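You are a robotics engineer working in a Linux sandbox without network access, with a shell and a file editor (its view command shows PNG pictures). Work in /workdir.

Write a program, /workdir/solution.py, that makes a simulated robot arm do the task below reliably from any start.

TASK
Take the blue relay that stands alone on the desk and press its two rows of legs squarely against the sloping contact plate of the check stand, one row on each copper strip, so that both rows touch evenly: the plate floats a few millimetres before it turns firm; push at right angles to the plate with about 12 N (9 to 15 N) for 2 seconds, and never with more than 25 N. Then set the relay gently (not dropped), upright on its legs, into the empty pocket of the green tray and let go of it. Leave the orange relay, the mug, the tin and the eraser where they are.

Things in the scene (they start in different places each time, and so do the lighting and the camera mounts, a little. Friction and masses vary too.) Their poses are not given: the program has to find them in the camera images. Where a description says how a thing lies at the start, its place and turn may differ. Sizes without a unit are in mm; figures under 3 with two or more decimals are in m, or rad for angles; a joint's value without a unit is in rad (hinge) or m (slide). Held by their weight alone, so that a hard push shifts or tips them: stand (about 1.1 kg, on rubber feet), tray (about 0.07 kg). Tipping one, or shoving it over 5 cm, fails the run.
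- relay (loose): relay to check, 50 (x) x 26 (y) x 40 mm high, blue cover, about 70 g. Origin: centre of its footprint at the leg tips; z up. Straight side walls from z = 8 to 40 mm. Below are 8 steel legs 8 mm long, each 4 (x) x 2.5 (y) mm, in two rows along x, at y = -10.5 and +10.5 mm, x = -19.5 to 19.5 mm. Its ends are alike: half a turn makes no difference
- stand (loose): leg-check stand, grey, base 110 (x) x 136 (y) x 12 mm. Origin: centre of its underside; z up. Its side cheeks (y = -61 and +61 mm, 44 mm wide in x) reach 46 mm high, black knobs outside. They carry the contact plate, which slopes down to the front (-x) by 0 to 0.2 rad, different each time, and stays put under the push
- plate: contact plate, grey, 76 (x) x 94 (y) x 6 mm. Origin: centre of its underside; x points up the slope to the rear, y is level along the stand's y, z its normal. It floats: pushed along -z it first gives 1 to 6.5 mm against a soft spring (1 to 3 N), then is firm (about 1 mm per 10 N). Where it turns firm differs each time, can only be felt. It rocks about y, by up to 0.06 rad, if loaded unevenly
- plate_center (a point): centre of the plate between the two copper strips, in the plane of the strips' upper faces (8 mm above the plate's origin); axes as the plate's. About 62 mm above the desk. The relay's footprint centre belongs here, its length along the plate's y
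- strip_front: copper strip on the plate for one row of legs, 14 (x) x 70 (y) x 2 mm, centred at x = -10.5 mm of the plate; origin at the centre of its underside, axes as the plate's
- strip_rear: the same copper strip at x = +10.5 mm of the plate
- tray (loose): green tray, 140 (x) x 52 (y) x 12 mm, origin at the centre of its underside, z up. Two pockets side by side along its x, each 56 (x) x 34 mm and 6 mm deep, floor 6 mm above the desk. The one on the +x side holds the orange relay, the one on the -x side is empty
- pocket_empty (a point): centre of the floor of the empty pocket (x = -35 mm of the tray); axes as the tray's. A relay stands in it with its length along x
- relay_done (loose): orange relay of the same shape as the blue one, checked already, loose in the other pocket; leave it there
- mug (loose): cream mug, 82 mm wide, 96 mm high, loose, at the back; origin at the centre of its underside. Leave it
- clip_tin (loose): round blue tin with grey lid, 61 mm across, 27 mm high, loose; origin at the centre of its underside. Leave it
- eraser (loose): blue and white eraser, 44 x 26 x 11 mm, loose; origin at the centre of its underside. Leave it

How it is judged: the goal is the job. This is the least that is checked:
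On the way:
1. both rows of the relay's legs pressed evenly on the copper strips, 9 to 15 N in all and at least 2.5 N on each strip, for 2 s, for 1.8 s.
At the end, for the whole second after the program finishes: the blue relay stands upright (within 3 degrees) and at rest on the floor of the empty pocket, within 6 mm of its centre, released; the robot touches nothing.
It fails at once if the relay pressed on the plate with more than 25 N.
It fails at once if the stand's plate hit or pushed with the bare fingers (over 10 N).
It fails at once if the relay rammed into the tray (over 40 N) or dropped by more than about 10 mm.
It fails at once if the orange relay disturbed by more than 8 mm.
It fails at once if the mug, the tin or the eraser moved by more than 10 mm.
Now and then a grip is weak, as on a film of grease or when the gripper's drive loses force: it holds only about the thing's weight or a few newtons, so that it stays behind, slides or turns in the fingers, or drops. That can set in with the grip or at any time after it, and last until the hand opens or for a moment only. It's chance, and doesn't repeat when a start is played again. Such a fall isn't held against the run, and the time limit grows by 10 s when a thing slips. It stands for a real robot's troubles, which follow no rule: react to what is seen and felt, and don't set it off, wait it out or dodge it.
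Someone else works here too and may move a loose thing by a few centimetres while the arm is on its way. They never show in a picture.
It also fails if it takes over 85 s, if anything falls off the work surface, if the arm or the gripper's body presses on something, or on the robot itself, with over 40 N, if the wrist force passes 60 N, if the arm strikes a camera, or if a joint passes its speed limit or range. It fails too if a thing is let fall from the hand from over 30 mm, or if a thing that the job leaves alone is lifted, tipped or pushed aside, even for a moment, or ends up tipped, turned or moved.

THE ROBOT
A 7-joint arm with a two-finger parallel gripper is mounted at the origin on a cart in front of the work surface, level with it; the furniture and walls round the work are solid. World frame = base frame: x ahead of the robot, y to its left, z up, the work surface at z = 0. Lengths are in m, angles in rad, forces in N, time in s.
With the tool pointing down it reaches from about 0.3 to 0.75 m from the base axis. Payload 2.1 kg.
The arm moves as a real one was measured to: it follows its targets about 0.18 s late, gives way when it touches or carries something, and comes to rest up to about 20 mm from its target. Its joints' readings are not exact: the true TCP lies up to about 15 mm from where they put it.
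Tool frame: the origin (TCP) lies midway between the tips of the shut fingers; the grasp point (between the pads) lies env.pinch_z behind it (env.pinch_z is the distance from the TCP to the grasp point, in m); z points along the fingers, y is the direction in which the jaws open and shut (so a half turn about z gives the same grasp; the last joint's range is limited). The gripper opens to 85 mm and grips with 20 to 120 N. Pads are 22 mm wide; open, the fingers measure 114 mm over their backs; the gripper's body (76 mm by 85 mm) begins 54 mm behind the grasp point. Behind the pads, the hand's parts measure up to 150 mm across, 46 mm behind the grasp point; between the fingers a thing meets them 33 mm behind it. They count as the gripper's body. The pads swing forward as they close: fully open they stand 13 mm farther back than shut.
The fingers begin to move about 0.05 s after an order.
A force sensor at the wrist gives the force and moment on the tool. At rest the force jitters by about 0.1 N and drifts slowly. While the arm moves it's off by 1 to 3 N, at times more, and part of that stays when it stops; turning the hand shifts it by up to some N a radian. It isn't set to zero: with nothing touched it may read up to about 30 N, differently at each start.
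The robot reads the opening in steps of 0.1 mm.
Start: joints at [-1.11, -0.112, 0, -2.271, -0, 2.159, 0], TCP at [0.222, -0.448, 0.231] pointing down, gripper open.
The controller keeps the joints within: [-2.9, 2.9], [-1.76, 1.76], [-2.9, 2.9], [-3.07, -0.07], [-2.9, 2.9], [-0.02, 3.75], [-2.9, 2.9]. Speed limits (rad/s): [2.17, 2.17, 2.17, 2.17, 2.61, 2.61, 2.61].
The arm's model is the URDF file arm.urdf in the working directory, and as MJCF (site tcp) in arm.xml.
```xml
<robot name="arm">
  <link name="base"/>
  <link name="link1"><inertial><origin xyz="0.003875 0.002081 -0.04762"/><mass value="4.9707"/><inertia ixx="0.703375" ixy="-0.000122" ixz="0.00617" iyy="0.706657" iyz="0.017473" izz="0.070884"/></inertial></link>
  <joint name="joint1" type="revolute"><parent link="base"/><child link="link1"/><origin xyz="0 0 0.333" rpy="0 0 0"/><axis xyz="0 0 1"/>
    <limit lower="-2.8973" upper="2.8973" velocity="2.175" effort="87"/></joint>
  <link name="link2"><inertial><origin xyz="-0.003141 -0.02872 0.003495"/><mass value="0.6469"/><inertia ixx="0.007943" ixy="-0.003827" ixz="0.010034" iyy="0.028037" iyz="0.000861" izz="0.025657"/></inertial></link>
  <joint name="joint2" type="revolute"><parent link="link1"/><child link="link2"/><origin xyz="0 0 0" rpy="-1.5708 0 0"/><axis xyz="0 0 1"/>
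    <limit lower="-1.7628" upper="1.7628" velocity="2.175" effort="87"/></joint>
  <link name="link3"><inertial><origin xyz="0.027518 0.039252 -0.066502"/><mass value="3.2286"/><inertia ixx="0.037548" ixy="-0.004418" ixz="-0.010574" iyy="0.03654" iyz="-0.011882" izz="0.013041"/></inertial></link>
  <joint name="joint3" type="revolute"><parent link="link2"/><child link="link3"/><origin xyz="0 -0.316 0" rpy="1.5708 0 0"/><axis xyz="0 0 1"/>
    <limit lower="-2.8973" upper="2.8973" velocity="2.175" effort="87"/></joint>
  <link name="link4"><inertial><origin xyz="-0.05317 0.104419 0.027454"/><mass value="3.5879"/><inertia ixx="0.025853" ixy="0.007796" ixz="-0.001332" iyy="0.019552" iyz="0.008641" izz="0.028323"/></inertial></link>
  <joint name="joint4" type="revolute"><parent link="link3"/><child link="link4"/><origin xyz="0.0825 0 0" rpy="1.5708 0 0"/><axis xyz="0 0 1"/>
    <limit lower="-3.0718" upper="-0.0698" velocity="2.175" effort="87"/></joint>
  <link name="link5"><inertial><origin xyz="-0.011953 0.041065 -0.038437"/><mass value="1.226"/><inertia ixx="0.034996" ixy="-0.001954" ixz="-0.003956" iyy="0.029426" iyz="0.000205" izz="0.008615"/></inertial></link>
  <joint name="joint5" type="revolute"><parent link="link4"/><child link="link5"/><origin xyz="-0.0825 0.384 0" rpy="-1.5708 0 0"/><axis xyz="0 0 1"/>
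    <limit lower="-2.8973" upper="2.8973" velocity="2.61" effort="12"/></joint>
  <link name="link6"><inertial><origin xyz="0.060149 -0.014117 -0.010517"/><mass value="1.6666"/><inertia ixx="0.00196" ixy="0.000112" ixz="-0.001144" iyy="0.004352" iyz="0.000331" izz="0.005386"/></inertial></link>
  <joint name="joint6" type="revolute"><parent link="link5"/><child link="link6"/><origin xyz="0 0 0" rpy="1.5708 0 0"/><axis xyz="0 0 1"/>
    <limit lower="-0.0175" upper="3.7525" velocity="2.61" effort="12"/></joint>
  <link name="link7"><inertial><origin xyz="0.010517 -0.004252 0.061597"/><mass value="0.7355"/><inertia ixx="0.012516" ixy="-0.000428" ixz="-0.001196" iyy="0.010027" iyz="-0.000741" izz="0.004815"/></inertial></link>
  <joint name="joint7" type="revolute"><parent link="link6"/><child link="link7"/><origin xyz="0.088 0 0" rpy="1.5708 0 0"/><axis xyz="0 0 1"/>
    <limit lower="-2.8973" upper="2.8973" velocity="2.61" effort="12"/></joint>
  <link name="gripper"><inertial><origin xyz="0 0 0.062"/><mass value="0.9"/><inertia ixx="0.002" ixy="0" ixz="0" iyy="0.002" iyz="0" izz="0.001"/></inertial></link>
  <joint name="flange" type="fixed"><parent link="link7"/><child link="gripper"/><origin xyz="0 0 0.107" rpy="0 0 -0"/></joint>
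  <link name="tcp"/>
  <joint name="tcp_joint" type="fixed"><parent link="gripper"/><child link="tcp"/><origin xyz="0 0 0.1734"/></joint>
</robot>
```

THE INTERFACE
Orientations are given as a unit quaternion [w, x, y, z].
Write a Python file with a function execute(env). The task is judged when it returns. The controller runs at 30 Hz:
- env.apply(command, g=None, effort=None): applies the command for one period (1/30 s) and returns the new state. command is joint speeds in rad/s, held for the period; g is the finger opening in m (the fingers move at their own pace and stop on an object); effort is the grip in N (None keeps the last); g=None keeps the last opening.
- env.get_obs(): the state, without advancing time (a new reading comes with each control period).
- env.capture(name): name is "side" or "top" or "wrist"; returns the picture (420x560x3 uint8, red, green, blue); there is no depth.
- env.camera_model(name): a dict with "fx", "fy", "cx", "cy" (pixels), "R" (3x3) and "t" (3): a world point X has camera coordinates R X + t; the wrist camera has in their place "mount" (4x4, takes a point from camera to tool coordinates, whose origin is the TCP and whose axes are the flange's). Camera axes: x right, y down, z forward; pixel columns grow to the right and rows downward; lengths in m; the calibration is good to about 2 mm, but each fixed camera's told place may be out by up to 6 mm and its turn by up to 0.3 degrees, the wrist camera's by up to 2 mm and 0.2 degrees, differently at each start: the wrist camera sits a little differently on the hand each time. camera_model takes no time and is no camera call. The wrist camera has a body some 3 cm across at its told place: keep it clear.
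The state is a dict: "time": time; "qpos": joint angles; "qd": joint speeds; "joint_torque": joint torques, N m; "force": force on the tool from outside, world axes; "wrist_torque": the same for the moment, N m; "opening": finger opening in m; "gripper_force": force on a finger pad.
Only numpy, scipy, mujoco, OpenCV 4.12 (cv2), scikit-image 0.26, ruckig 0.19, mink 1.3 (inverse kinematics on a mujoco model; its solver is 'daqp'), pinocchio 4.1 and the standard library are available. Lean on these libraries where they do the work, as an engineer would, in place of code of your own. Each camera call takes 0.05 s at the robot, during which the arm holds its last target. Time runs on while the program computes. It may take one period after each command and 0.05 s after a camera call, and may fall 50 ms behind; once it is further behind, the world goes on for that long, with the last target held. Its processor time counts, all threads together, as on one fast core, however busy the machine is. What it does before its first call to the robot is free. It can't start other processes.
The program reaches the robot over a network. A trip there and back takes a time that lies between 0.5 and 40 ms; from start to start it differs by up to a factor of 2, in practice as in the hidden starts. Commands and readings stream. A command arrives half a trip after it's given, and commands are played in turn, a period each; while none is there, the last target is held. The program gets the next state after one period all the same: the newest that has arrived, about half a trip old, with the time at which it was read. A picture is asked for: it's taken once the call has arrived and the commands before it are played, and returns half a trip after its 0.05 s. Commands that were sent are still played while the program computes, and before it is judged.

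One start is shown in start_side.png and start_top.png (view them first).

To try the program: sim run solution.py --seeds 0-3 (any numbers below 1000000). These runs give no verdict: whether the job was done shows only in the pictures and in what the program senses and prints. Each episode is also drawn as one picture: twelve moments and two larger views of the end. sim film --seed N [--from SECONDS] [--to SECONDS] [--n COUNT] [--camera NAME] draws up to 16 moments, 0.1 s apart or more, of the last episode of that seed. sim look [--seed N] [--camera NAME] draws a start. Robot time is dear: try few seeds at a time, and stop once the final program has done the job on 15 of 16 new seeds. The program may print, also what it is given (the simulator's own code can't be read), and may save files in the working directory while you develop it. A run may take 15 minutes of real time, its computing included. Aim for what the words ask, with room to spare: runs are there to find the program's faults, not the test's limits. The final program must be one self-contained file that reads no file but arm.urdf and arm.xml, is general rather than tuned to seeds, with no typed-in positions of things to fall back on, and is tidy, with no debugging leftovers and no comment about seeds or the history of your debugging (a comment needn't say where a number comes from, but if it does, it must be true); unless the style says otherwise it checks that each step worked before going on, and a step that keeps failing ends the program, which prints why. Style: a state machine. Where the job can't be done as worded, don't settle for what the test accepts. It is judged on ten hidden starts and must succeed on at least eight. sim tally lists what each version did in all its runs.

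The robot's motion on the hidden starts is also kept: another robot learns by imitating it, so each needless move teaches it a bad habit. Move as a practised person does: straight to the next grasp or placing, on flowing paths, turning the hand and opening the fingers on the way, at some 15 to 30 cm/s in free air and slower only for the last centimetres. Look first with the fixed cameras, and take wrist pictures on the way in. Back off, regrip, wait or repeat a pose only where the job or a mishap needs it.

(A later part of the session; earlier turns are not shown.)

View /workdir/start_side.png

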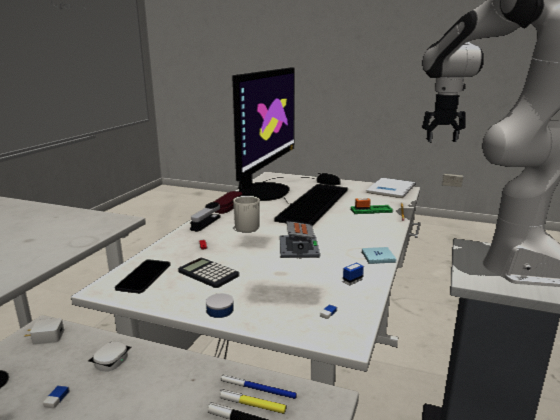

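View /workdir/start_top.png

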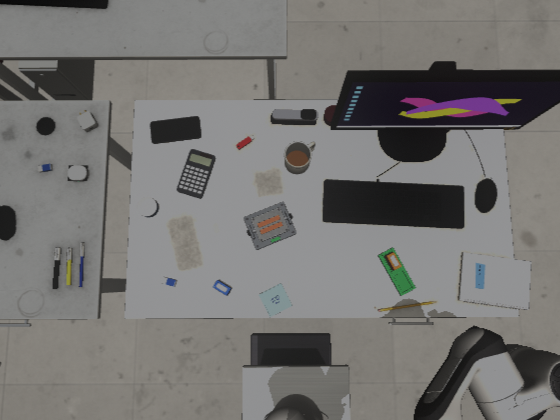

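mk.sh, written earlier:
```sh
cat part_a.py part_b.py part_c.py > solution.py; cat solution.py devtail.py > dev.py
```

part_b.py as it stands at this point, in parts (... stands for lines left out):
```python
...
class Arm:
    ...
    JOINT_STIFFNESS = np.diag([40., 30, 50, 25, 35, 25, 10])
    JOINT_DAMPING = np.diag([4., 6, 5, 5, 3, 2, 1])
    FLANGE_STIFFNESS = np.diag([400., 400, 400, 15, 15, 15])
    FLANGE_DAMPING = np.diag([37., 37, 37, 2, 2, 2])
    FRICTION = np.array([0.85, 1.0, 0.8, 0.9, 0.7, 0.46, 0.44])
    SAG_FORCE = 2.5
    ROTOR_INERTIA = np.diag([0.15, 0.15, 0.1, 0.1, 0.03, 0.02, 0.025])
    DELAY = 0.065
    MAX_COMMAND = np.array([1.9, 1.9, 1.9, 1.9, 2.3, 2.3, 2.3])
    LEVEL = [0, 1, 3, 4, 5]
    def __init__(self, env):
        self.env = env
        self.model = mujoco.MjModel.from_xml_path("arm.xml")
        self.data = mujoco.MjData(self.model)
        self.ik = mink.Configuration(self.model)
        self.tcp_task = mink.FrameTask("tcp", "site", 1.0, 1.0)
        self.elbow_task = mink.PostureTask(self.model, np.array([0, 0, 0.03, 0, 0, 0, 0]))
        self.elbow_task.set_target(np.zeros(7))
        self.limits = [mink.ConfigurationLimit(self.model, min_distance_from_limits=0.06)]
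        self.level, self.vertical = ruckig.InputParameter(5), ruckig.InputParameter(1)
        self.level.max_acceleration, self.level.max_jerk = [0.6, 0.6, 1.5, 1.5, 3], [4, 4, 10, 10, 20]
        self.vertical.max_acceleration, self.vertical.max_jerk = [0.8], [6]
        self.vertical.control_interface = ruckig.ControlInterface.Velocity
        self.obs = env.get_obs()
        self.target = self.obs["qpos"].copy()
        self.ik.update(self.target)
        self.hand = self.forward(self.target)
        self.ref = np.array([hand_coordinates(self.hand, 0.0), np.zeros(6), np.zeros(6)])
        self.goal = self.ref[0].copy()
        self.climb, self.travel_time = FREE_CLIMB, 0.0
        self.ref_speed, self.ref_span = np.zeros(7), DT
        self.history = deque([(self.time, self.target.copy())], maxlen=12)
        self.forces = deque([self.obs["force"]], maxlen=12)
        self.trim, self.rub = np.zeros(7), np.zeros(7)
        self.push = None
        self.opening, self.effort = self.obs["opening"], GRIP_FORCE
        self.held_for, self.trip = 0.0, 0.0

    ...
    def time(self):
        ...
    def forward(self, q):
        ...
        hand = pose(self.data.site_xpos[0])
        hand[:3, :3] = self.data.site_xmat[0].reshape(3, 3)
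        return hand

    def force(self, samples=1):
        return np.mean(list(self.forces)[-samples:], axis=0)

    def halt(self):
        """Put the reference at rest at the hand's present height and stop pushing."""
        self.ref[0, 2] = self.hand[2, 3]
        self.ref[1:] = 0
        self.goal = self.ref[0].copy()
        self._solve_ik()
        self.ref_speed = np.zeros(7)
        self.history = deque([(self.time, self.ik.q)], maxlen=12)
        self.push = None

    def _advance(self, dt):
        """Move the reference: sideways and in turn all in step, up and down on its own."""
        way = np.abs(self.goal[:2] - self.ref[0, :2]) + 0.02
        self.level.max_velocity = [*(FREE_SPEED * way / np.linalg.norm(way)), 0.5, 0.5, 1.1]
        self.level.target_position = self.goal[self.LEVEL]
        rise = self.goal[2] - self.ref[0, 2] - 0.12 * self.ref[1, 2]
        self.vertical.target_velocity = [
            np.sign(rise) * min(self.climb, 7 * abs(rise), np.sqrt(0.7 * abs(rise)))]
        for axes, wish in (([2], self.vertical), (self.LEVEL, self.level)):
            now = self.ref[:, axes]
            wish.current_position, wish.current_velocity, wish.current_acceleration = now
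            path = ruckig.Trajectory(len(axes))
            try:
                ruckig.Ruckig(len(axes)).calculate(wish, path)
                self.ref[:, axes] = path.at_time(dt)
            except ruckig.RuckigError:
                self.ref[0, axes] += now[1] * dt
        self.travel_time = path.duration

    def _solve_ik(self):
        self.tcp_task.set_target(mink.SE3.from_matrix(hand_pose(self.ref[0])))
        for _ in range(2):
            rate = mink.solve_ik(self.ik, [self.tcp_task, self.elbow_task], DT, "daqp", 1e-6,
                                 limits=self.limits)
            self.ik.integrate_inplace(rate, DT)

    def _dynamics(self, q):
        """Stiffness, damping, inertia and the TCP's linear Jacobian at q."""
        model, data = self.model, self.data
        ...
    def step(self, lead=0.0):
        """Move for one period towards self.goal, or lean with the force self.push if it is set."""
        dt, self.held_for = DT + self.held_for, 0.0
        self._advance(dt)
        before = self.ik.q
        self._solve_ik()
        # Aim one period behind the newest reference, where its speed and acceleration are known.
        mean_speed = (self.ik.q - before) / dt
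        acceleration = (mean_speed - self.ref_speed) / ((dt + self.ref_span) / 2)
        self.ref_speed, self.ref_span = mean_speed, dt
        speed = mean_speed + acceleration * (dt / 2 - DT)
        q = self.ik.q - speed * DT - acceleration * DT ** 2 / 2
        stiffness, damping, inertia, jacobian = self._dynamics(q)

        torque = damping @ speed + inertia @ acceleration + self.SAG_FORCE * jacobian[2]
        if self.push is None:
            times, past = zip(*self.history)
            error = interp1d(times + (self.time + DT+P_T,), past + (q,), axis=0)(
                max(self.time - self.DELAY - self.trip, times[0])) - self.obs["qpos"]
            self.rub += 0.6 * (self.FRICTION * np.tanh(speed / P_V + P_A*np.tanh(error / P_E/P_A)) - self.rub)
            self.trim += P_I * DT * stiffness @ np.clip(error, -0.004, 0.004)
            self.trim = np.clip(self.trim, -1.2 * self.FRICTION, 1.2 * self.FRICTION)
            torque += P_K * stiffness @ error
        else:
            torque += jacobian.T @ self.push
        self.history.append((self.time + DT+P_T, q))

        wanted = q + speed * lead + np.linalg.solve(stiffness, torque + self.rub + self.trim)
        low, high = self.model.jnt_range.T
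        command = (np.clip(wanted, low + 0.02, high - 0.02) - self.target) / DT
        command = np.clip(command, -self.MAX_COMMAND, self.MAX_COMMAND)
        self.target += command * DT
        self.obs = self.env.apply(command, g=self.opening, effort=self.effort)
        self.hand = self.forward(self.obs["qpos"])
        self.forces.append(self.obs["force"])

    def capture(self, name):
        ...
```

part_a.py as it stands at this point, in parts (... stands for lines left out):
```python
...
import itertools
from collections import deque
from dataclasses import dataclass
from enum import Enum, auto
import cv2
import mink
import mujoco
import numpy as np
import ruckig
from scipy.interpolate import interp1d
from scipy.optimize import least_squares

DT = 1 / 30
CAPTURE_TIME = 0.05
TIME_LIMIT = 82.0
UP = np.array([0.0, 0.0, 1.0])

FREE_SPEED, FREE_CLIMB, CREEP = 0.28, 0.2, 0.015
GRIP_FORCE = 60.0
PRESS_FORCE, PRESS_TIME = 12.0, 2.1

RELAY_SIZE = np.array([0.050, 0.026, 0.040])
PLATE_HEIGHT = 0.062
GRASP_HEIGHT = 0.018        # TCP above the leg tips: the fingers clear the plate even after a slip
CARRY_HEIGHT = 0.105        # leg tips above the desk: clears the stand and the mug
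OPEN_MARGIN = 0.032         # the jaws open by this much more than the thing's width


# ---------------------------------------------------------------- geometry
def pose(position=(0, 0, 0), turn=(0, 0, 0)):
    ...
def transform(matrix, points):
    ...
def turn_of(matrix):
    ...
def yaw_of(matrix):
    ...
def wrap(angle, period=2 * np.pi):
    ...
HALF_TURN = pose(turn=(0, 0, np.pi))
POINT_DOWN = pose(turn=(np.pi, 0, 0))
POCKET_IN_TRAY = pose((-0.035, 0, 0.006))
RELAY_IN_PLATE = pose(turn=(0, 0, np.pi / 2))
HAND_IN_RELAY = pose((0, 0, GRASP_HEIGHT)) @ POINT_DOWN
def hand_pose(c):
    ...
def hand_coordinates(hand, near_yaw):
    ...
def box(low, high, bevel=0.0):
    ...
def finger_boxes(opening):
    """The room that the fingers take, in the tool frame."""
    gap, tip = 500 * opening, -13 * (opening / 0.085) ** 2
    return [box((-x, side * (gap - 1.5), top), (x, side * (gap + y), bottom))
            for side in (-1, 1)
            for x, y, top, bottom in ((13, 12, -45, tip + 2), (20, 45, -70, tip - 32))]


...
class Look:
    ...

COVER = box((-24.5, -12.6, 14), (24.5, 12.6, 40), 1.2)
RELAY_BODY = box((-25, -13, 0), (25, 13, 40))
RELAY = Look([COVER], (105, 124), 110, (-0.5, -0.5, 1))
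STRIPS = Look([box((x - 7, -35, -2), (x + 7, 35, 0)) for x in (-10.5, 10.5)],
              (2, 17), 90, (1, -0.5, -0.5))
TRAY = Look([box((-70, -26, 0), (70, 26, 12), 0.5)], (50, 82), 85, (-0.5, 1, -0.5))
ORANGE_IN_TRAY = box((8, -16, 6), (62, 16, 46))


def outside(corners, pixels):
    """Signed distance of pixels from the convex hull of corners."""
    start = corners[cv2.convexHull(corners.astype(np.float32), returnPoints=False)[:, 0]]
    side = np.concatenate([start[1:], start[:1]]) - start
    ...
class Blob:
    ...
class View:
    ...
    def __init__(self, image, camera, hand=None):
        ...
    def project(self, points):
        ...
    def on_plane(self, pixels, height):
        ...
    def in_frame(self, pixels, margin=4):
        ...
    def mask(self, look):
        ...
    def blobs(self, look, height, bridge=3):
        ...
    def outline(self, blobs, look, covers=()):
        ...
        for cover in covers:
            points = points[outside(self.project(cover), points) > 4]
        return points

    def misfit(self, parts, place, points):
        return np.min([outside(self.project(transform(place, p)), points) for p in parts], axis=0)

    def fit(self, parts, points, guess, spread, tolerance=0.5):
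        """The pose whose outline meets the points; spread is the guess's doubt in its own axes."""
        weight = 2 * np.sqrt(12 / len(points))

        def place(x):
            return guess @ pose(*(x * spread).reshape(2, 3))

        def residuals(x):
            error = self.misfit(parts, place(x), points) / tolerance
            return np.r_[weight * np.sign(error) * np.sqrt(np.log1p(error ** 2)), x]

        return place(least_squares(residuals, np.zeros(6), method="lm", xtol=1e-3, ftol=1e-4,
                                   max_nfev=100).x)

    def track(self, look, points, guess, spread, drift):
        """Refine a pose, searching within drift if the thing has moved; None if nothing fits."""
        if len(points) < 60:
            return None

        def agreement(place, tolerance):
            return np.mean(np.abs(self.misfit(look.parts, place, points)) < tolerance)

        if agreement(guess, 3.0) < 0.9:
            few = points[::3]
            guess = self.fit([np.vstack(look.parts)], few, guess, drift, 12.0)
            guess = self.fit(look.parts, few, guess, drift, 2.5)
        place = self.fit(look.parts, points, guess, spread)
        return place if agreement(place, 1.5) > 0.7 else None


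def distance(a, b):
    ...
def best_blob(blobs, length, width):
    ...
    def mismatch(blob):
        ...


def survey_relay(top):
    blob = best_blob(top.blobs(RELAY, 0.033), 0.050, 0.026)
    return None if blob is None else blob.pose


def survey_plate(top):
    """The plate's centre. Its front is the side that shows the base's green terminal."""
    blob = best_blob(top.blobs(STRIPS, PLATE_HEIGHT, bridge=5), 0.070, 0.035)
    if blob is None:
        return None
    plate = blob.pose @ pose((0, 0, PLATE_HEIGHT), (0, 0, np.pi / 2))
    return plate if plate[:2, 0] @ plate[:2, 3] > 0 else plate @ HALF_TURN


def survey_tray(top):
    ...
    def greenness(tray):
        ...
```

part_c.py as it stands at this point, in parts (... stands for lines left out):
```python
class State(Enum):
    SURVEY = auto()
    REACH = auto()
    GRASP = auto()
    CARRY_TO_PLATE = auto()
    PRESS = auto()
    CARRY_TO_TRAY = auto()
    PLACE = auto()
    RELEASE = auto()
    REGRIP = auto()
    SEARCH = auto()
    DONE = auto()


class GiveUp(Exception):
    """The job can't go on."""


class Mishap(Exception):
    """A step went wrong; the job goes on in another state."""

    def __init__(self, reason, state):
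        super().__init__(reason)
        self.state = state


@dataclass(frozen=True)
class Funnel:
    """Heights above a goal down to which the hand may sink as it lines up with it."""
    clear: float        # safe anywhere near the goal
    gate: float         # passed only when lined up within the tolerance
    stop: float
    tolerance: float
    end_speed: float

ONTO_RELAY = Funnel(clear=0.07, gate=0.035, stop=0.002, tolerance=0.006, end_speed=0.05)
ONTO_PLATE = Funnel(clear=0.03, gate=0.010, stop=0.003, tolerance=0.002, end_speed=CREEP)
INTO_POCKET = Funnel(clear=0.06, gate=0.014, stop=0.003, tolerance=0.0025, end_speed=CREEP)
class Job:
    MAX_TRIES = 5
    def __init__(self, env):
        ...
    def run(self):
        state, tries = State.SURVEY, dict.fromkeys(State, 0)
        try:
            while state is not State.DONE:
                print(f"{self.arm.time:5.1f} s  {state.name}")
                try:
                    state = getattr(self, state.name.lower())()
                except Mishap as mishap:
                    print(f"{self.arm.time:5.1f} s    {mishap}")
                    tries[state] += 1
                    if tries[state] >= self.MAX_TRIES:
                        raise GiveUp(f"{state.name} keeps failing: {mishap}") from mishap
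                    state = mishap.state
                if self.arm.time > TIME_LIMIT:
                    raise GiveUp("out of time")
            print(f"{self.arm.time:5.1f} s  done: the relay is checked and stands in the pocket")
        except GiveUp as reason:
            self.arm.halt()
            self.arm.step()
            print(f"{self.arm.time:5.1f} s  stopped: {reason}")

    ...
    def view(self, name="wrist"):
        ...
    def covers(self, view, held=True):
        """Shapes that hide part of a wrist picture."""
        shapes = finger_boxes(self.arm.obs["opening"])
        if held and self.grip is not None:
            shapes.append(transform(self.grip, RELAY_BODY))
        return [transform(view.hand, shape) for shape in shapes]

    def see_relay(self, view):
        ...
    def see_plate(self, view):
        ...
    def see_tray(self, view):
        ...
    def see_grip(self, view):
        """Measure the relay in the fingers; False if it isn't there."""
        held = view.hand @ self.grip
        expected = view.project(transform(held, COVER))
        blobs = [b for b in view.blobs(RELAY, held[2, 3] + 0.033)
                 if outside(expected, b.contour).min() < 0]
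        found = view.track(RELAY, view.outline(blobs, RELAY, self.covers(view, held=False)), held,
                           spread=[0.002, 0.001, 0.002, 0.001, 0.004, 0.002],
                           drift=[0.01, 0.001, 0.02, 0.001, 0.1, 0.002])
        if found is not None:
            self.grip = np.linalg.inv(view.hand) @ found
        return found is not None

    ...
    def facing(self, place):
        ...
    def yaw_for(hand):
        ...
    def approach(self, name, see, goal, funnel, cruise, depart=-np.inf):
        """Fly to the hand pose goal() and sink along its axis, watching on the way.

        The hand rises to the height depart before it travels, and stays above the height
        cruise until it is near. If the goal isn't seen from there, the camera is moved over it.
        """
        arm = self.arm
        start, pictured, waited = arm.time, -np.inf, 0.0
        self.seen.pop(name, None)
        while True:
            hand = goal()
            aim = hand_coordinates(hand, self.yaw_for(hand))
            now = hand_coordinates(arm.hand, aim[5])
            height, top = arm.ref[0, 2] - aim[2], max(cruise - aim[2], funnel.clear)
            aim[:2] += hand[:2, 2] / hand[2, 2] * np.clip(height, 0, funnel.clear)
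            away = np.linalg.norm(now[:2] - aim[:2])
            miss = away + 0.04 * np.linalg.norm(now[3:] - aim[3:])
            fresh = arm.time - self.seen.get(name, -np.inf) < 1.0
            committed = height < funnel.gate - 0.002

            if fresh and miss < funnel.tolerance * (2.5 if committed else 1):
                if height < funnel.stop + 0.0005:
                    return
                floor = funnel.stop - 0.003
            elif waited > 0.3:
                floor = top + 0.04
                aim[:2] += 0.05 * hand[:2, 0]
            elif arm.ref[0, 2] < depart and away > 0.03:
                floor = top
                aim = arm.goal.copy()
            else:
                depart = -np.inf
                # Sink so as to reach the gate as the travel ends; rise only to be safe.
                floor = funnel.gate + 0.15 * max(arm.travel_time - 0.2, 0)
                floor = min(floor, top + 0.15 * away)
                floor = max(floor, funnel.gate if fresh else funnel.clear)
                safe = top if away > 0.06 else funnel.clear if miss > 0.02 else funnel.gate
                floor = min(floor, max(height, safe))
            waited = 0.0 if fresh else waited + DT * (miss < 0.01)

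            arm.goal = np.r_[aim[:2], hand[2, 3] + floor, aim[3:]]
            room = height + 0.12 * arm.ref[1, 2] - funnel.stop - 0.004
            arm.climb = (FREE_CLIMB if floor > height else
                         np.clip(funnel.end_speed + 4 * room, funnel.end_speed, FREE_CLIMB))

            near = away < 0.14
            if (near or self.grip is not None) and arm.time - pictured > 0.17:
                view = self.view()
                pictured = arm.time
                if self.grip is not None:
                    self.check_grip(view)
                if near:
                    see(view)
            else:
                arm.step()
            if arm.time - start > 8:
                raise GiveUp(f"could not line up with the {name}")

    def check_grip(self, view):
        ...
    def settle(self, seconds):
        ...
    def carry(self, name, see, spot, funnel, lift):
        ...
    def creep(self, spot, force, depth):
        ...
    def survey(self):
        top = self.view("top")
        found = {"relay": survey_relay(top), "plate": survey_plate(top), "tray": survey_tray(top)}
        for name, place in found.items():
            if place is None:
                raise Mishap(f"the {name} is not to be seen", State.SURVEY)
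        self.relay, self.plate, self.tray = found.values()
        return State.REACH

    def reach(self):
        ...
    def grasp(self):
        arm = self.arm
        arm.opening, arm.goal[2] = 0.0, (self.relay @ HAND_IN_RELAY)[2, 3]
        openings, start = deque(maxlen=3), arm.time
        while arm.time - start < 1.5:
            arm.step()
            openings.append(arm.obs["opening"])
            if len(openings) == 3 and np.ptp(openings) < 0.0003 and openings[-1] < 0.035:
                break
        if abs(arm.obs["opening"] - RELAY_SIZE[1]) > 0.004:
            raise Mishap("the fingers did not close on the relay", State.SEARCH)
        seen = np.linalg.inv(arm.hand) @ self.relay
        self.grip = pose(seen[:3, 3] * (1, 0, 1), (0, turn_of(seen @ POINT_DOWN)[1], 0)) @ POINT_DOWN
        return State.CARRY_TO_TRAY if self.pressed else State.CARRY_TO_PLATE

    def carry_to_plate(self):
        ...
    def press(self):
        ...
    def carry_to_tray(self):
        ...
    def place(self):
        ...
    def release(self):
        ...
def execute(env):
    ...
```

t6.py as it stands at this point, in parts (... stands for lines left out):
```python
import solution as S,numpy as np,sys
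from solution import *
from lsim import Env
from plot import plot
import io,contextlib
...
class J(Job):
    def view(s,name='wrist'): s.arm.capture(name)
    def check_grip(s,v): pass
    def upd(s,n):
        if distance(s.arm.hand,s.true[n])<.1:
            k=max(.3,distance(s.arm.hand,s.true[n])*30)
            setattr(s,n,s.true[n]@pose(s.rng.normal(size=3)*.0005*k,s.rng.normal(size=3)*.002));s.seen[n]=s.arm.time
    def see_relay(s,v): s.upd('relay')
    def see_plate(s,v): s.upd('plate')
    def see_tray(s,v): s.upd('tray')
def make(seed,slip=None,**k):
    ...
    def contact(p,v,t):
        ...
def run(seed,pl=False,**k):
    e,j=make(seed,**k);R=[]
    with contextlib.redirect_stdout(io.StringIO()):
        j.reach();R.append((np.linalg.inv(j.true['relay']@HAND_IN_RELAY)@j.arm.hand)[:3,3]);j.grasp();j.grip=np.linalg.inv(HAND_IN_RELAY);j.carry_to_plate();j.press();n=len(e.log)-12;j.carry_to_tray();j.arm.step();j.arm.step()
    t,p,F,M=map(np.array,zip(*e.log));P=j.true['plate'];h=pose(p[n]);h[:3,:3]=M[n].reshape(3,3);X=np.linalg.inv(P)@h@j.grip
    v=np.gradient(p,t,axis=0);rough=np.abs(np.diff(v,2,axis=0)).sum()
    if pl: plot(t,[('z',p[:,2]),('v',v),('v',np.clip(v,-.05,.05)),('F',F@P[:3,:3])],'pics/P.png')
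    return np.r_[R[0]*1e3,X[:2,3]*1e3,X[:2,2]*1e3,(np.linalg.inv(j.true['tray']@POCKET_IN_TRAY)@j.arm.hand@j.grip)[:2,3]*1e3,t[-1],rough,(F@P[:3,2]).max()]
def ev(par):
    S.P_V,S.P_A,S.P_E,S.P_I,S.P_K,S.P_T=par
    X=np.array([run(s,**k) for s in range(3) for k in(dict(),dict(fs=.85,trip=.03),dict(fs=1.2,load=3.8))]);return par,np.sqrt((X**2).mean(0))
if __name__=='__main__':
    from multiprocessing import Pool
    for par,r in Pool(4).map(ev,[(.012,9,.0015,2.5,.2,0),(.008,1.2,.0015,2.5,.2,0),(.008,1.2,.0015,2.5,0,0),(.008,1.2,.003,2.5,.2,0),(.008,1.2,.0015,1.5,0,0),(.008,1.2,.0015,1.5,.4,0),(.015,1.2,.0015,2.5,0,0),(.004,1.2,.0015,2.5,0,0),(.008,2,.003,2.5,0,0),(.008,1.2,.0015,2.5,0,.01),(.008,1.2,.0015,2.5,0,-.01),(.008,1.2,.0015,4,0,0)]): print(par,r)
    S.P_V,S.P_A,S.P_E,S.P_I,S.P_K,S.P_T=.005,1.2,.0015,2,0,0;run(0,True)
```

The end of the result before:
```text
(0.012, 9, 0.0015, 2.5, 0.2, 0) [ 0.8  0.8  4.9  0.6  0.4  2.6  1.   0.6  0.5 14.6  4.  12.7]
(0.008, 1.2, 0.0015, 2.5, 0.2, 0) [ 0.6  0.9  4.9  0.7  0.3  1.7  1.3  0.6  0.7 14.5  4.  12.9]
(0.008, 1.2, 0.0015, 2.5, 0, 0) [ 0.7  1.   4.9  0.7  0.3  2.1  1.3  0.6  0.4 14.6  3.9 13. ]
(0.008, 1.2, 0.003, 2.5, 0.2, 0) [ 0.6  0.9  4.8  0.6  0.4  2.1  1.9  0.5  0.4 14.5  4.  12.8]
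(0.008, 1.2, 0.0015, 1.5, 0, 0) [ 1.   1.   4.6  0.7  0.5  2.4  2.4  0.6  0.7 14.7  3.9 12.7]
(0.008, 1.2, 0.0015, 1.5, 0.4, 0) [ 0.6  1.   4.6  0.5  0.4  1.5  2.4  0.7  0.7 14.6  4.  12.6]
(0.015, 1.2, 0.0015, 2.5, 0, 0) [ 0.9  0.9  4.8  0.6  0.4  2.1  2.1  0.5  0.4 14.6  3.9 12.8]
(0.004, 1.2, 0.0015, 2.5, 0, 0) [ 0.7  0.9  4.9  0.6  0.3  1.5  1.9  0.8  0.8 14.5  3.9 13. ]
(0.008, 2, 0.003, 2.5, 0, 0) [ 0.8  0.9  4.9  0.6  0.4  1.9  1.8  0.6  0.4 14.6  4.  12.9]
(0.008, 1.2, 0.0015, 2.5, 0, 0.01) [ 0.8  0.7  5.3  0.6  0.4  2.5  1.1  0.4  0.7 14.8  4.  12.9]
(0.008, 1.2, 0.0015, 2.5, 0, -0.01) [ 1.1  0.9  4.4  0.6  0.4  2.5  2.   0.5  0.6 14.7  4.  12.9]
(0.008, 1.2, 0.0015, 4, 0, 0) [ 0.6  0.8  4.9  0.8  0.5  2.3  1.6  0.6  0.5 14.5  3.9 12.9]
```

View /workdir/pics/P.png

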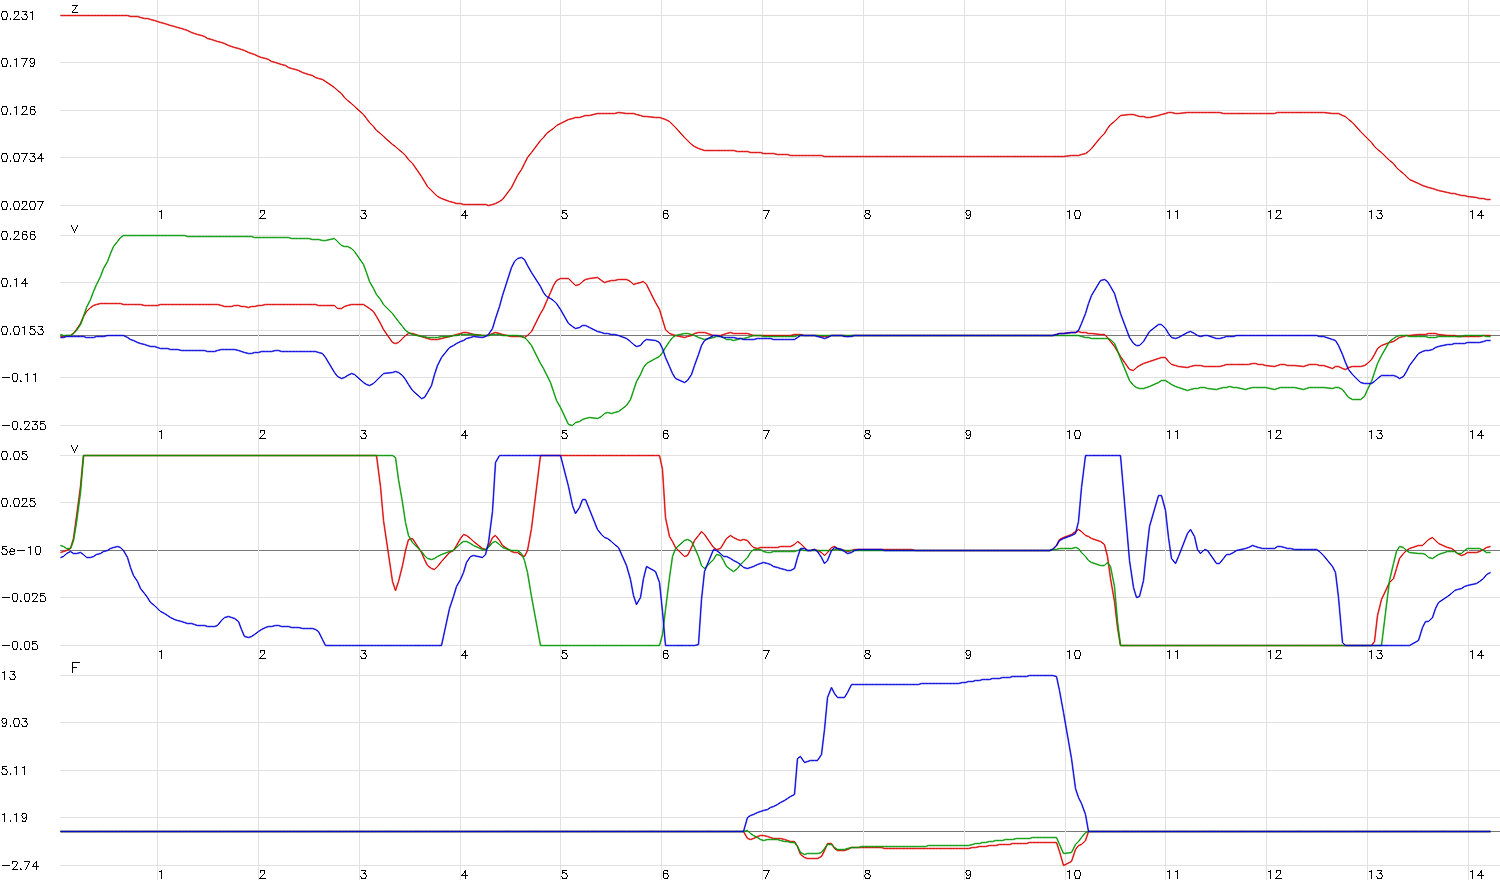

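```bash
cd /workdir; python3 - <<'E'
def sub(f,a,b,n=1):
    s=open(f).read(); assert a in s,(f,a); open(f,'w').write(s.replace(a,b))
A='part_a.py';B='part_b.py'
s=open(B).read()
a=s.index('    def _advance');b=s.index('    def _solve_ik')
s=s[:a]+'''    def _advance(self, dt):
        """Move the reference: up and down on its own, sideways and in turn all in step.

        The plan is made in a frame that moves with the goal.
        """
        way = np.abs(self.goal[:2] - self.ref[0, :2]) + 0.02
        self.level.max_velocity = [*(FREE_SPEED * way / np.linalg.norm(way)), 0.5, 0.5, 1.1]
        self.ref[1, :3] -= self.goal_speed
        for axes, wish in (([2], self.vertical), (self.LEVEL, self.level)):
            now = self.ref[:, axes]
            wish.current_position, wish.current_velocity, wish.current_acceleration = now
            wish.target_position = self.goal[axes]
            path = ruckig.Trajectory(len(axes))
            try:
                ruckig.Ruckig(len(axes)).calculate(wish, path)
                self.ref[:, axes] = path.at_time(dt)
            except ruckig.RuckigError:
                self.ref[0, axes] += now[1] * dt
        self.travel_time = path.duration
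        self.ref[1, :3] += self.goal_speed
        self.ref[0, :3] += self.goal_speed * dt
        self.goal[:3] += self.goal_speed * dt

'''+s[b:]
open(B,'w').write(s)
sub(B,"        self.vertical.max_acceleration, self.vertical.max_jerk = [0.8], [6]\n        self.vertical.control_interface = ruckig.ControlInterface.Velocity\n","        self.vertical.max_velocity = [FREE_CLIMB]\n        self.vertical.max_acceleration, self.vertical.max_jerk = [0.6], [4]\n")
sub(B,"self.climb, self.travel_time = FREE_CLIMB, 0.0","self.goal_speed, self.travel_time = np.zeros(3), 0.0")
sub(B,'np.tanh(speed / P_V + P_A*np.tanh(error / P_E/P_A))','urge')
sub(B,'            self.rub += ','            urge = np.tanh(speed / 0.006 + 1.2 * np.tanh(error / 0.002))\n            self.rub += ')
sub(B,'P_I * DT','2.5 * DT');sub(B,'P_K * stiffness','0.1 * stiffness');sub(B,'+P_T','')
sub(B,"        self.goal = self.ref[0].copy()\n        self._solve_ik()","        self.goal, self.goal_speed = self.ref[0].copy(), np.zeros(3)\n        self._solve_ik()")
sub(A,'''    """The plate's centre. Its front is the side that shows the base's green terminal."""''','''    """The plate's centre, its front towards the robot; the side view gives its rough slope."""''')
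sub(A,'def survey_plate(top):','def survey_plate(top, side):')
sub(A,"    return plate if plate[:2, 0] @ plate[:2, 3] > 0 else plate @ HALF_TURN\n",'''    if plate[:2, 0] @ plate[:2, 3] < 0:
        plate = plate @ HALF_TURN
    slope = MAX_SLOPE / 2
    blobs = [b for b in side.blobs(STRIPS, PLATE_HEIGHT, bridge=5) if distance(b.pose, plate) < 0.05]
    points = side.outline(blobs, STRIPS)
    if len(points) > 20:
        both, seen = [np.vstack(STRIPS.parts)], plate @ pose(turn=(0, -slope, 0))
        seen = side.fit(both, points, seen, [0.01, 0.01, 0.005, 0.001, 0.001, 0.01], 3.0)
        seen = side.fit(both, points, seen, [0.01, 0.01, 0.005, 0.001, 0.1, 0.02])
        slope = np.clip(np.arcsin(seen[2, 0]), 0, MAX_SLOPE)
    return plate @ pose(turn=(0, -slope, 0))
''')
sub(A,'PLATE_HEIGHT = 0.062','PLATE_HEIGHT, MAX_SLOPE = 0.062, 0.2')
sub(A,'''        def agreement(place, tolerance):
            return np.mean(np.abs(self.misfit(look.parts, place, points)) < tolerance)

        if agreement(guess, 3.0) < 0.9:''','''        if self.agreement(look, guess, points, 3.0) < 0.9:''')
sub(A,'if agreement(place, 1.5) > 0.7','if self.agreement(look, place, points, 1.5) > 0.75')
sub(A,'    def fit(self, parts','''    def agreement(self, look, place, points, tolerance):
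        return np.mean(np.abs(self.misfit(look.parts, place, points)) < tolerance)

    def fit(self, parts''')
sub(A,"((13, 12, -45, tip + 2), (20, 45, -70, tip - 32))]","((12, 10, -45, tip + 1), (18, 35, -70, tip - 36))]")
sub(A,"side * (gap - 1.5), top)","side * (gap + inset), top)");sub(A,"for x, y, top, bottom in ((12, 10, -45, tip + 1), (18, 35,","for x, inset, y, top, bottom in ((12, -1, 10, -45, tip + 1),\n                                             (18, 3, 35,")
E
cat > part_c.py <<'E'


# ---------------------------------------------------------------- the job

class State(Enum):
    SURVEY = auto()
    REACH = auto()
    GRASP = auto()
    CARRY_TO_PLATE = auto()
    PRESS = auto()
    CARRY_TO_TRAY = auto()
    PLACE = auto()
    RELEASE = auto()
    PUT_BACK = auto()
    REGRIP = auto()
    SEARCH = auto()
    DONE = auto()


class GiveUp(Exception):
    """The job can't go on."""


class Mishap(Exception):
    """A step went wrong; the job goes on in another state."""

    def __init__(self, reason, state):
        super().__init__(reason)
        self.state = state


@dataclass(frozen=True)
class Funnel:
    """Heights above a goal down to which the hand may sink as it lines up with it."""
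    clear: float        # safe anywhere near the goal
    gate: float         # passed only when lined up within the tolerance
    stop: float
    tolerance: float


ONTO_RELAY = Funnel(clear=0.07, gate=0.035, stop=0.0, tolerance=0.006)
ONTO_PLATE = Funnel(clear=0.03, gate=0.012, stop=0.007, tolerance=0.003)
INTO_POCKET = Funnel(clear=0.06, gate=0.014, stop=0.007, tolerance=0.003)


class Job:
    MAX_TRIES = 4

    def __init__(self, env):
        self.arm = Arm(env)
        self.cameras = {name: env.camera_model(name) for name in ("top", "side", "wrist")}
        self.relay = None           # where the relay stands, or stood when it was taken
        self.plate = self.tray = None
        self.grip = None            # the relay in the tool frame, while it is held
        self.first_grip = None      # the same, as first seen after the grasp
        self.seen = {}              # when the wrist camera last saw each thing
        self.slope_doubt = 0.1
        self.pressed = False
        self.force_zero = np.zeros(3)

    def run(self):
        state, failures = State.SURVEY, dict.fromkeys(State, 0)
        try:
            while state is not State.DONE:
                if self.arm.time > TIME_LIMIT:
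                    raise GiveUp("out of time")
                self.report(state.name)
                try:
                    state = getattr(self, state.name.lower())()
                except Mishap as mishap:
                    self.report(f"  {mishap}")
                    failures[state] += 1
                    if failures[state] >= self.MAX_TRIES:
                        raise GiveUp(f"{state.name} keeps failing: {mishap}") from mishap
                    state = mishap.state
            self.report("done: the relay is checked and stands in the pocket")
        except GiveUp as reason:
            self.arm.brake()
            self.settle(0.5)
            self.report(f"stopped: {reason}")

    def report(self, text):
        print(f"{self.arm.time:5.1f} s  {text}")

    # ------------------------------------------------------------ looking

    def view(self, name="wrist"):
        image, hand = self.arm.capture(name)
        return View(image, self.cameras[name], hand if name == "wrist" else None)

    def covers(self, view, held=True):
        """Shapes that hide part of a wrist picture."""
        shapes = finger_boxes(self.arm.obs["opening"])
        if held and self.grip is not None:
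            shapes.append(transform(self.grip, RELAY_BODY))
        return [transform(view.hand, shape) for shape in shapes]

    def see_relay(self, view):
        blobs = [b for b in view.blobs(RELAY, self.relay[2, 3] + 0.033)
                 if distance(b.pose, self.relay) < 0.09 and b.length > 0.04
                 and view.in_frame(b.contour, 1).all()]
        for blob in sorted(blobs, key=lambda b: distance(b.pose, self.relay)):
            found = view.track(RELAY, view.outline([blob], RELAY, self.covers(view)), self.relay,
                               spread=[0.01, 0.01, 0.005, 0.001, 0.001, 0.1],
                               drift=[0.05, 0.05, 0.005, 0.001, 0.001, 0.5])
            if found is not None:
                self.relay, self.seen["relay"] = found, self.arm.time
                return

    def see_plate(self, view):
        blobs = [b for b in view.blobs(STRIPS, self.plate[2, 3])
                 if distance(b.pose, self.plate) < 0.085 and b.width < 0.021]
        if len(blobs) < 2 or not all(view.in_frame(b.contour, 1).all() for b in blobs):
            return
        found = view.track(STRIPS, view.outline(blobs, STRIPS, self.covers(view)), self.plate,
                           spread=[0.01, 0.01, 0.004, 0.004, self.slope_doubt, 0.1],
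                           drift=[0.05, 0.05, 0.005, 0.001, 0.001, 0.3])
        if found is not None:
            self.plate, self.seen["plate"] = found, self.arm.time
            self.slope_doubt = max(0.5 * self.slope_doubt, 0.02)

    def see_tray(self, view):
        blobs = [b for b in view.blobs(TRAY, self.tray[2, 3] + 0.012)
                 if distance(b.pose, self.tray) < 0.12 and b.width > 0.035]
        covers = self.covers(view) + [transform(self.tray, ORANGE_IN_TRAY)]
        found = view.track(TRAY, view.outline(blobs, TRAY, covers), self.tray,
                           spread=[0.01, 0.01, 0.004, 0.002, 0.002, 0.1],
                           drift=[0.05, 0.05, 0.005, 0.001, 0.001, 0.3])
        if found is not None and view.in_frame(view.project(transform(found, TRAY_END))).all():
            self.tray, self.seen["tray"] = found, self.arm.time

    def see_grip(self, view):
        """Measure the relay in the fingers; False if it isn't there."""
        held = view.hand @ self.grip
        expected = view.project(transform(held, COVER))
        blobs = [b for b in view.blobs(RELAY, held[2, 3] + 0.033)
                 if outside(expected, b.contour).min() < 0]
        points = view.outline(blobs, RELAY, self.covers(view, held=False))
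        if self.first_grip is not None and len(points) > 60:
            if view.agreement(RELAY, held, points, 1.0) > 0.85:
                return True
        found = view.track(RELAY, points, held,
                           spread=[0.002, 0.002, 0.002, 0.001, 0.002, 0.004],
                           drift=[0.01, 0.002, 0.02, 0.001, 0.1, 0.002])
        if found is None:
            return False
        self.grip = np.linalg.inv(view.hand) @ found
        if self.first_grip is None:
            self.first_grip = self.grip
        return True

    def has_slipped(self):
        change = np.linalg.inv(self.first_grip) @ self.grip
        return np.linalg.norm(change[:3, 3]) > 0.003 or np.linalg.norm(turn_of(change)) > 0.06

    def check_grip(self, view):
        if not self.see_grip(view) or self.grip[2, 3] > RELAY_SIZE[2]:
            raise Mishap("the relay is not in the fingers", State.SEARCH)
        if self.has_slipped() and distance(view.hand, self.relay) < 0.03 and self.leaving:
            raise Mishap("the relay slips as it is lifted", State.PUT_BACK)

    # ------------------------------------------------------------ moving

    @staticmethod
    def wrist_turn(hand):
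        """The hand's yaw from the direction in which the arm reaches out to it."""
        return wrap(hand_coordinates(hand, 0.0)[5] - np.arctan2(hand[1, 3], hand[0, 3]))

    def aim_at(self, hand):
        return hand_coordinates(hand, np.arctan2(hand[1, 3], hand[0, 3]) + self.wrist_turn(hand))

    def easiest_turns(self, *places):
        """For each place in turn, no turn or half a turn, so that the wrist turns least.

        The way ends at the pocket.
        """
        def effort(turns):
            hands = [p @ t @ HAND_IN_RELAY for p, t in zip(places, turns)]
            wrist = np.array([self.wrist_turn(h) for h in hands + [self.pocket() @ HAND_IN_RELAY]])
            now = self.arm.ref[0, 5] - np.arctan2(self.arm.ref[0, 1], self.arm.ref[0, 0])
            steps = np.abs(np.diff(np.r_[now, wrist]))
            first_way = 1 + 0.1 / (distance(self.arm.hand, hands[0]) + 0.02)
            return (0.5 * first_way * steps[0] + steps[1:].sum()
                    + 100 * np.sum(np.abs(wrist) > MAX_WRIST_TURN))

        return min(itertools.product((np.eye(4), HALF_TURN), repeat=len(places)), key=effort)

    def pocket(self):
        """Where the relay is to stand: turned so that the camera looks at the tray's empty end."""
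        pocket = self.tray @ POCKET_IN_TRAY
        reachable = abs(self.wrist_turn(pocket @ HAND_IN_RELAY)) < MAX_WRIST_TURN
        return pocket if reachable else pocket @ HALF_TURN

    def approach(self, name, see, goal, funnel, lift):
        """Fly to the hand pose goal() and sink along its axis, watching on the way.

        The hand rises by lift before it travels. If the goal is not seen on arrival,
        the camera is moved over it.
        """
        arm = self.arm
        start, pictured, waited = arm.time, -np.inf, 0.0
        depart = arm.ref[0, 2] + lift
        self.seen.pop(name, None)
        while True:
            hand = goal()
            aim = self.aim_at(hand)
            now = hand_coordinates(arm.hand, aim[5])
            cruise = CARRY_HEIGHT + (GRASP_HEIGHT if self.grip is None else self.grip[2, 3])
            height, top = arm.ref[0, 2] - aim[2], max(cruise - aim[2], funnel.clear)
            aim[:2] += hand[:2, 2] / hand[2, 2] * np.clip(height, 0, funnel.clear)
            away = np.linalg.norm(now[:2] - aim[:2])
            miss = away + 0.04 * np.linalg.norm(now[3:] - aim[3:])
            fresh = arm.time - self.seen.get(name, -np.inf) < 1.0
            committed = height < funnel.gate - 0.002
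            safe = top if away > 0.06 else funnel.clear if miss > 0.02 else funnel.gate

            if fresh and miss < funnel.tolerance * (2 if committed else 1):
                floor = funnel.stop
                if abs(height - floor) < 0.002:
                    arm.goal = np.r_[aim[:2], aim[2] + floor, aim[3:]]
                    return
            elif waited > 0.4:
                floor = top + 0.04
                aim[:2] += 0.05 * hand[:2, 0]
            elif arm.ref[0, 2] < min(depart, aim[2] + safe - 0.003) and miss > 0.02:
                floor, aim = safe, arm.goal
            elif miss < 0.02 and not fresh and height < funnel.gate:
                floor, aim = height, arm.goal
            else:
                depart = -np.inf
                # Sink so as to reach the gate as the travel ends; rise only to be safe.
                floor = min(funnel.gate + 0.15 * max(arm.travel_time - 0.3, 0), top + 0.15 * away)
                floor = min(max(floor, funnel.gate if fresh else funnel.clear), max(height, safe))
            arm.goal = np.r_[aim[:2], hand[2, 3] + floor, aim[3:]]
            waited = 0.0 if fresh else waited + DT * (miss < 0.02)

            near = away < 0.14
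            if (near or self.grip is not None) and arm.time - pictured > 0.15:
                view = self.view()
                pictured = arm.time
                if self.grip is not None:
                    self.check_grip(view)
                if near:
                    see(view)
            else:
                arm.step()
            if self.grip is not None and arm.obs["opening"] < RELAY_SIZE[1] - 0.006:
                raise Mishap("the fingers have shut on nothing", State.SEARCH)
            if arm.time - start > 8 or waited > 2.5:
                raise Mishap(f"the {name} is not where it was thought to be",
                             State.SEARCH if self.grip is None else State.SURVEY)

    def settle(self, seconds):
        end = self.arm.time + seconds
        while self.arm.time < end:
            self.arm.step()

    def sunk(self, spot):
        """How far the leg tips are beyond a spot, if the grip has held."""
        return (spot[:3, 3] - (self.arm.hand @ self.grip)[:3, 3]) @ spot[:3, 2]

    def creep(self, spot, force, depth):
        """Sink along the spot's normal until the force is felt (True) or the depth is reached.

        The force sensor is zeroed over the last free millimetres.
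        """
        arm, normal = self.arm, spot[:3, 2]
        arm.goal_speed = -CREEP * normal
        self.force_zero = arm.force(4)
        end, felt = arm.time + 4, False
        while not felt and self.sunk(spot) < depth and arm.time < end:
            arm.step()
            load = (arm.force(2) - self.force_zero) @ normal
            if self.sunk(spot) < -0.001 and load < 1.5:
                self.force_zero = arm.force(7)
            felt = load > force
        arm.goal_speed = np.zeros(3)
        return felt

    def let_go(self):
        arm = self.arm
        self.relay, self.grip = arm.hand @ self.grip, None
        arm.opening, end = RELAY_SIZE[1] + OPEN_MARGIN, arm.time + 2
        while arm.obs["opening"] < RELAY_SIZE[1] + 0.008:
            arm.step()
            if arm.time > end:
                raise GiveUp("the fingers do not open")

    # ------------------------------------------------------------ states

    def survey(self):
        top, side = self.view("top"), self.view("side")
        found = {"relay": survey_relay(top), "plate": survey_plate(top, side),
                 "tray": survey_tray(top)}
        for name, place in found.items():
            if place is None:
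                raise Mishap(f"the {name} is not to be seen", State.SURVEY)
        self.relay, self.plate, self.tray = found.values()
        return State.REACH

    def reach(self):
        self.arm.opening = RELAY_SIZE[1] + OPEN_MARGIN
        stops = [self.relay] if self.pressed else [self.relay, self.plate @ RELAY_IN_PLATE]
        self.relay = self.relay @ self.easiest_turns(*stops)[0]
        self.approach("relay", self.see_relay, lambda: self.relay @ HAND_IN_RELAY, ONTO_RELAY, 0.05)
        return State.GRASP

    def grasp(self):
        arm = self.arm
        arm.opening, end = 0.0, arm.time + 1.5
        openings = deque(maxlen=3)
        while arm.time < end:
            arm.step()
            openings.append(arm.obs["opening"])
            if len(openings) == 3 and np.ptp(openings) < 0.0005 and openings[-1] < 0.035:
                break
        if abs(arm.obs["opening"] - RELAY_SIZE[1]) > 0.004:
            raise Mishap("the fingers did not close on the relay", State.SEARCH)
        # The pads centre the relay and square it up; only its pitch stays as it was.
        seen = np.linalg.inv(arm.hand) @ self.relay
        pitch = turn_of(seen @ POINT_DOWN)[1]
        self.grip = pose(seen[:3, 3] * (1, 0, 1), (0, pitch, 0)) @ POINT_DOWN
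        self.first_grip, self.leaving = None, True
        return State.CARRY_TO_TRAY if self.pressed else State.CARRY_TO_PLATE

    def carry_to_plate(self):
        self.on_plate = RELAY_IN_PLATE @ self.easiest_turns(self.plate @ RELAY_IN_PLATE)[0]
        self.approach("plate", self.see_plate,
                      lambda: self.plate @ self.on_plate @ np.linalg.inv(self.grip), ONTO_PLATE, 0.025)
        return State.PRESS

    def press(self):
        arm, spot = self.arm, self.plate @ self.on_plate
        normal = spot[:3, 2]
        if not self.creep(spot, 4.5, 0.010):
            arm.halt()
            raise Mishap("the plate does not turn firm: the relay slides", State.REGRIP)
        arm.push, end = np.zeros(3), arm.time + 6
        firm_at, peak, held = self.sunk(spot), 0.0, 0.0
        while held < PRESS_TIME:
            error = PRESS_FORCE * normal - (arm.force(2) - self.force_zero)
            along = (error @ normal) * normal
            arm.push -= DT * (3.0 * along + 2.0 * (error - along))
            arm.step()
            load = (arm.force() - self.force_zero) @ normal
            peak = max(peak, load)
            if load < peak - 4.5 or load > 18 or self.sunk(spot) > firm_at + 0.003 or arm.time > end:
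                arm.halt()
                raise Mishap(f"the push does not hold ({load:.1f} N)", State.REGRIP)
            held = held + DT if abs(load - PRESS_FORCE) < 2 else 0.0
        self.report(f"  pressed with {(arm.force(12) - self.force_zero) @ normal:.1f} N")
        self.pressed = True
        full = arm.push
        for share in (0.75, 0.5, 0.25):
            arm.push = share * full
            arm.step()
        arm.halt()
        self.relay, self.leaving = spot, True
        return State.CARRY_TO_TRAY

    def carry_to_tray(self):
        self.approach("tray", self.see_tray, lambda: self.pocket() @ np.linalg.inv(self.grip),
                      INTO_POCKET, 0.012)
        return State.PLACE

    def place(self):
        felt = self.creep(self.pocket(), 2.5, 0.005)
        self.report(f"  felt {felt} {self.sunk(self.pocket())}")
        self.arm.halt()
        return State.RELEASE

    def release(self):
        self.let_go()
        self.arm.goal[2] += 0.07
        self.settle(0.6)
        view = self.view()
        self.see_relay(view)
        self.see_tray(view)
        self.settle(0.2)
        print((np.linalg.inv(self.tray @ POCKET_IN_TRAY) @ self.relay)[:3, 3], self.seen)
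        return State.DONE

    def put_back(self):
        raise GiveUp("todo")

    def regrip(self):
        self.let_go()
        return State.REACH

    def search(self):
        self.arm.brake()
        self.arm.goal[2] = 0.2
        for _ in range(4):
            self.settle(0.3)
            self.view(); self.view("top"); self.view("side")
        raise GiveUp("todo")


def execute(env):
    Job(env).run()
E
python3 - <<'E'
def sub(f,a,b,n=1):
    s=open(f).read(); assert a in s,(f,a); open(f,'w').write(s.replace(a,b))
sub('part_a.py','ORANGE_IN_TRAY =','TRAY_END = box((-70, -26, 0), (-60, 26, 12))\nORANGE_IN_TRAY =')
sub('part_a.py','GRIP_FORCE = 60.0','MAX_WRIST_TURN = 2.6\nGRIP_FORCE = 60.0')
sub('part_b.py','    def halt(self):','''    def brake(self):
        """Set the goal where the reference can smoothly come to rest."""
        self.goal, self.goal_speed = self.ref[0] + 0.3 * self.ref[1], np.zeros(3)
        self.push = None

    def halt(self):''')
s=open('t6.py').read()
s=s[:s.index("if __name__")]+'''if __name__=='__main__':
    print(ev((0,)*6)[1]);run(0,True)
'''
s=s.replace('j.carry_to_tray();j.arm.step();j.arm.step()','j.carry_to_tray();j.creep(j.pocket(),2,0)').replace("s.true[n])<.1:","s.true[n])<.11:").replace("setattr(s,n,s.true[n]@","setattr(s,n,s.true[n]@(HALF_TURN if s.true[n][:3,0]@getattr(s,n)[:3,0]<0 else np.eye(4))@")
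open('t6.py','w').write(s)
E
sh mk.sh; export OMP_NUM_THREADS=1; python3 t6.py
```

View /workdir/pics/P.png

```text
[ 0.6  0.6  8.2  0.4  0.7  1.7  1.9  0.6  0.4 12.7  3.4 12.6]
```

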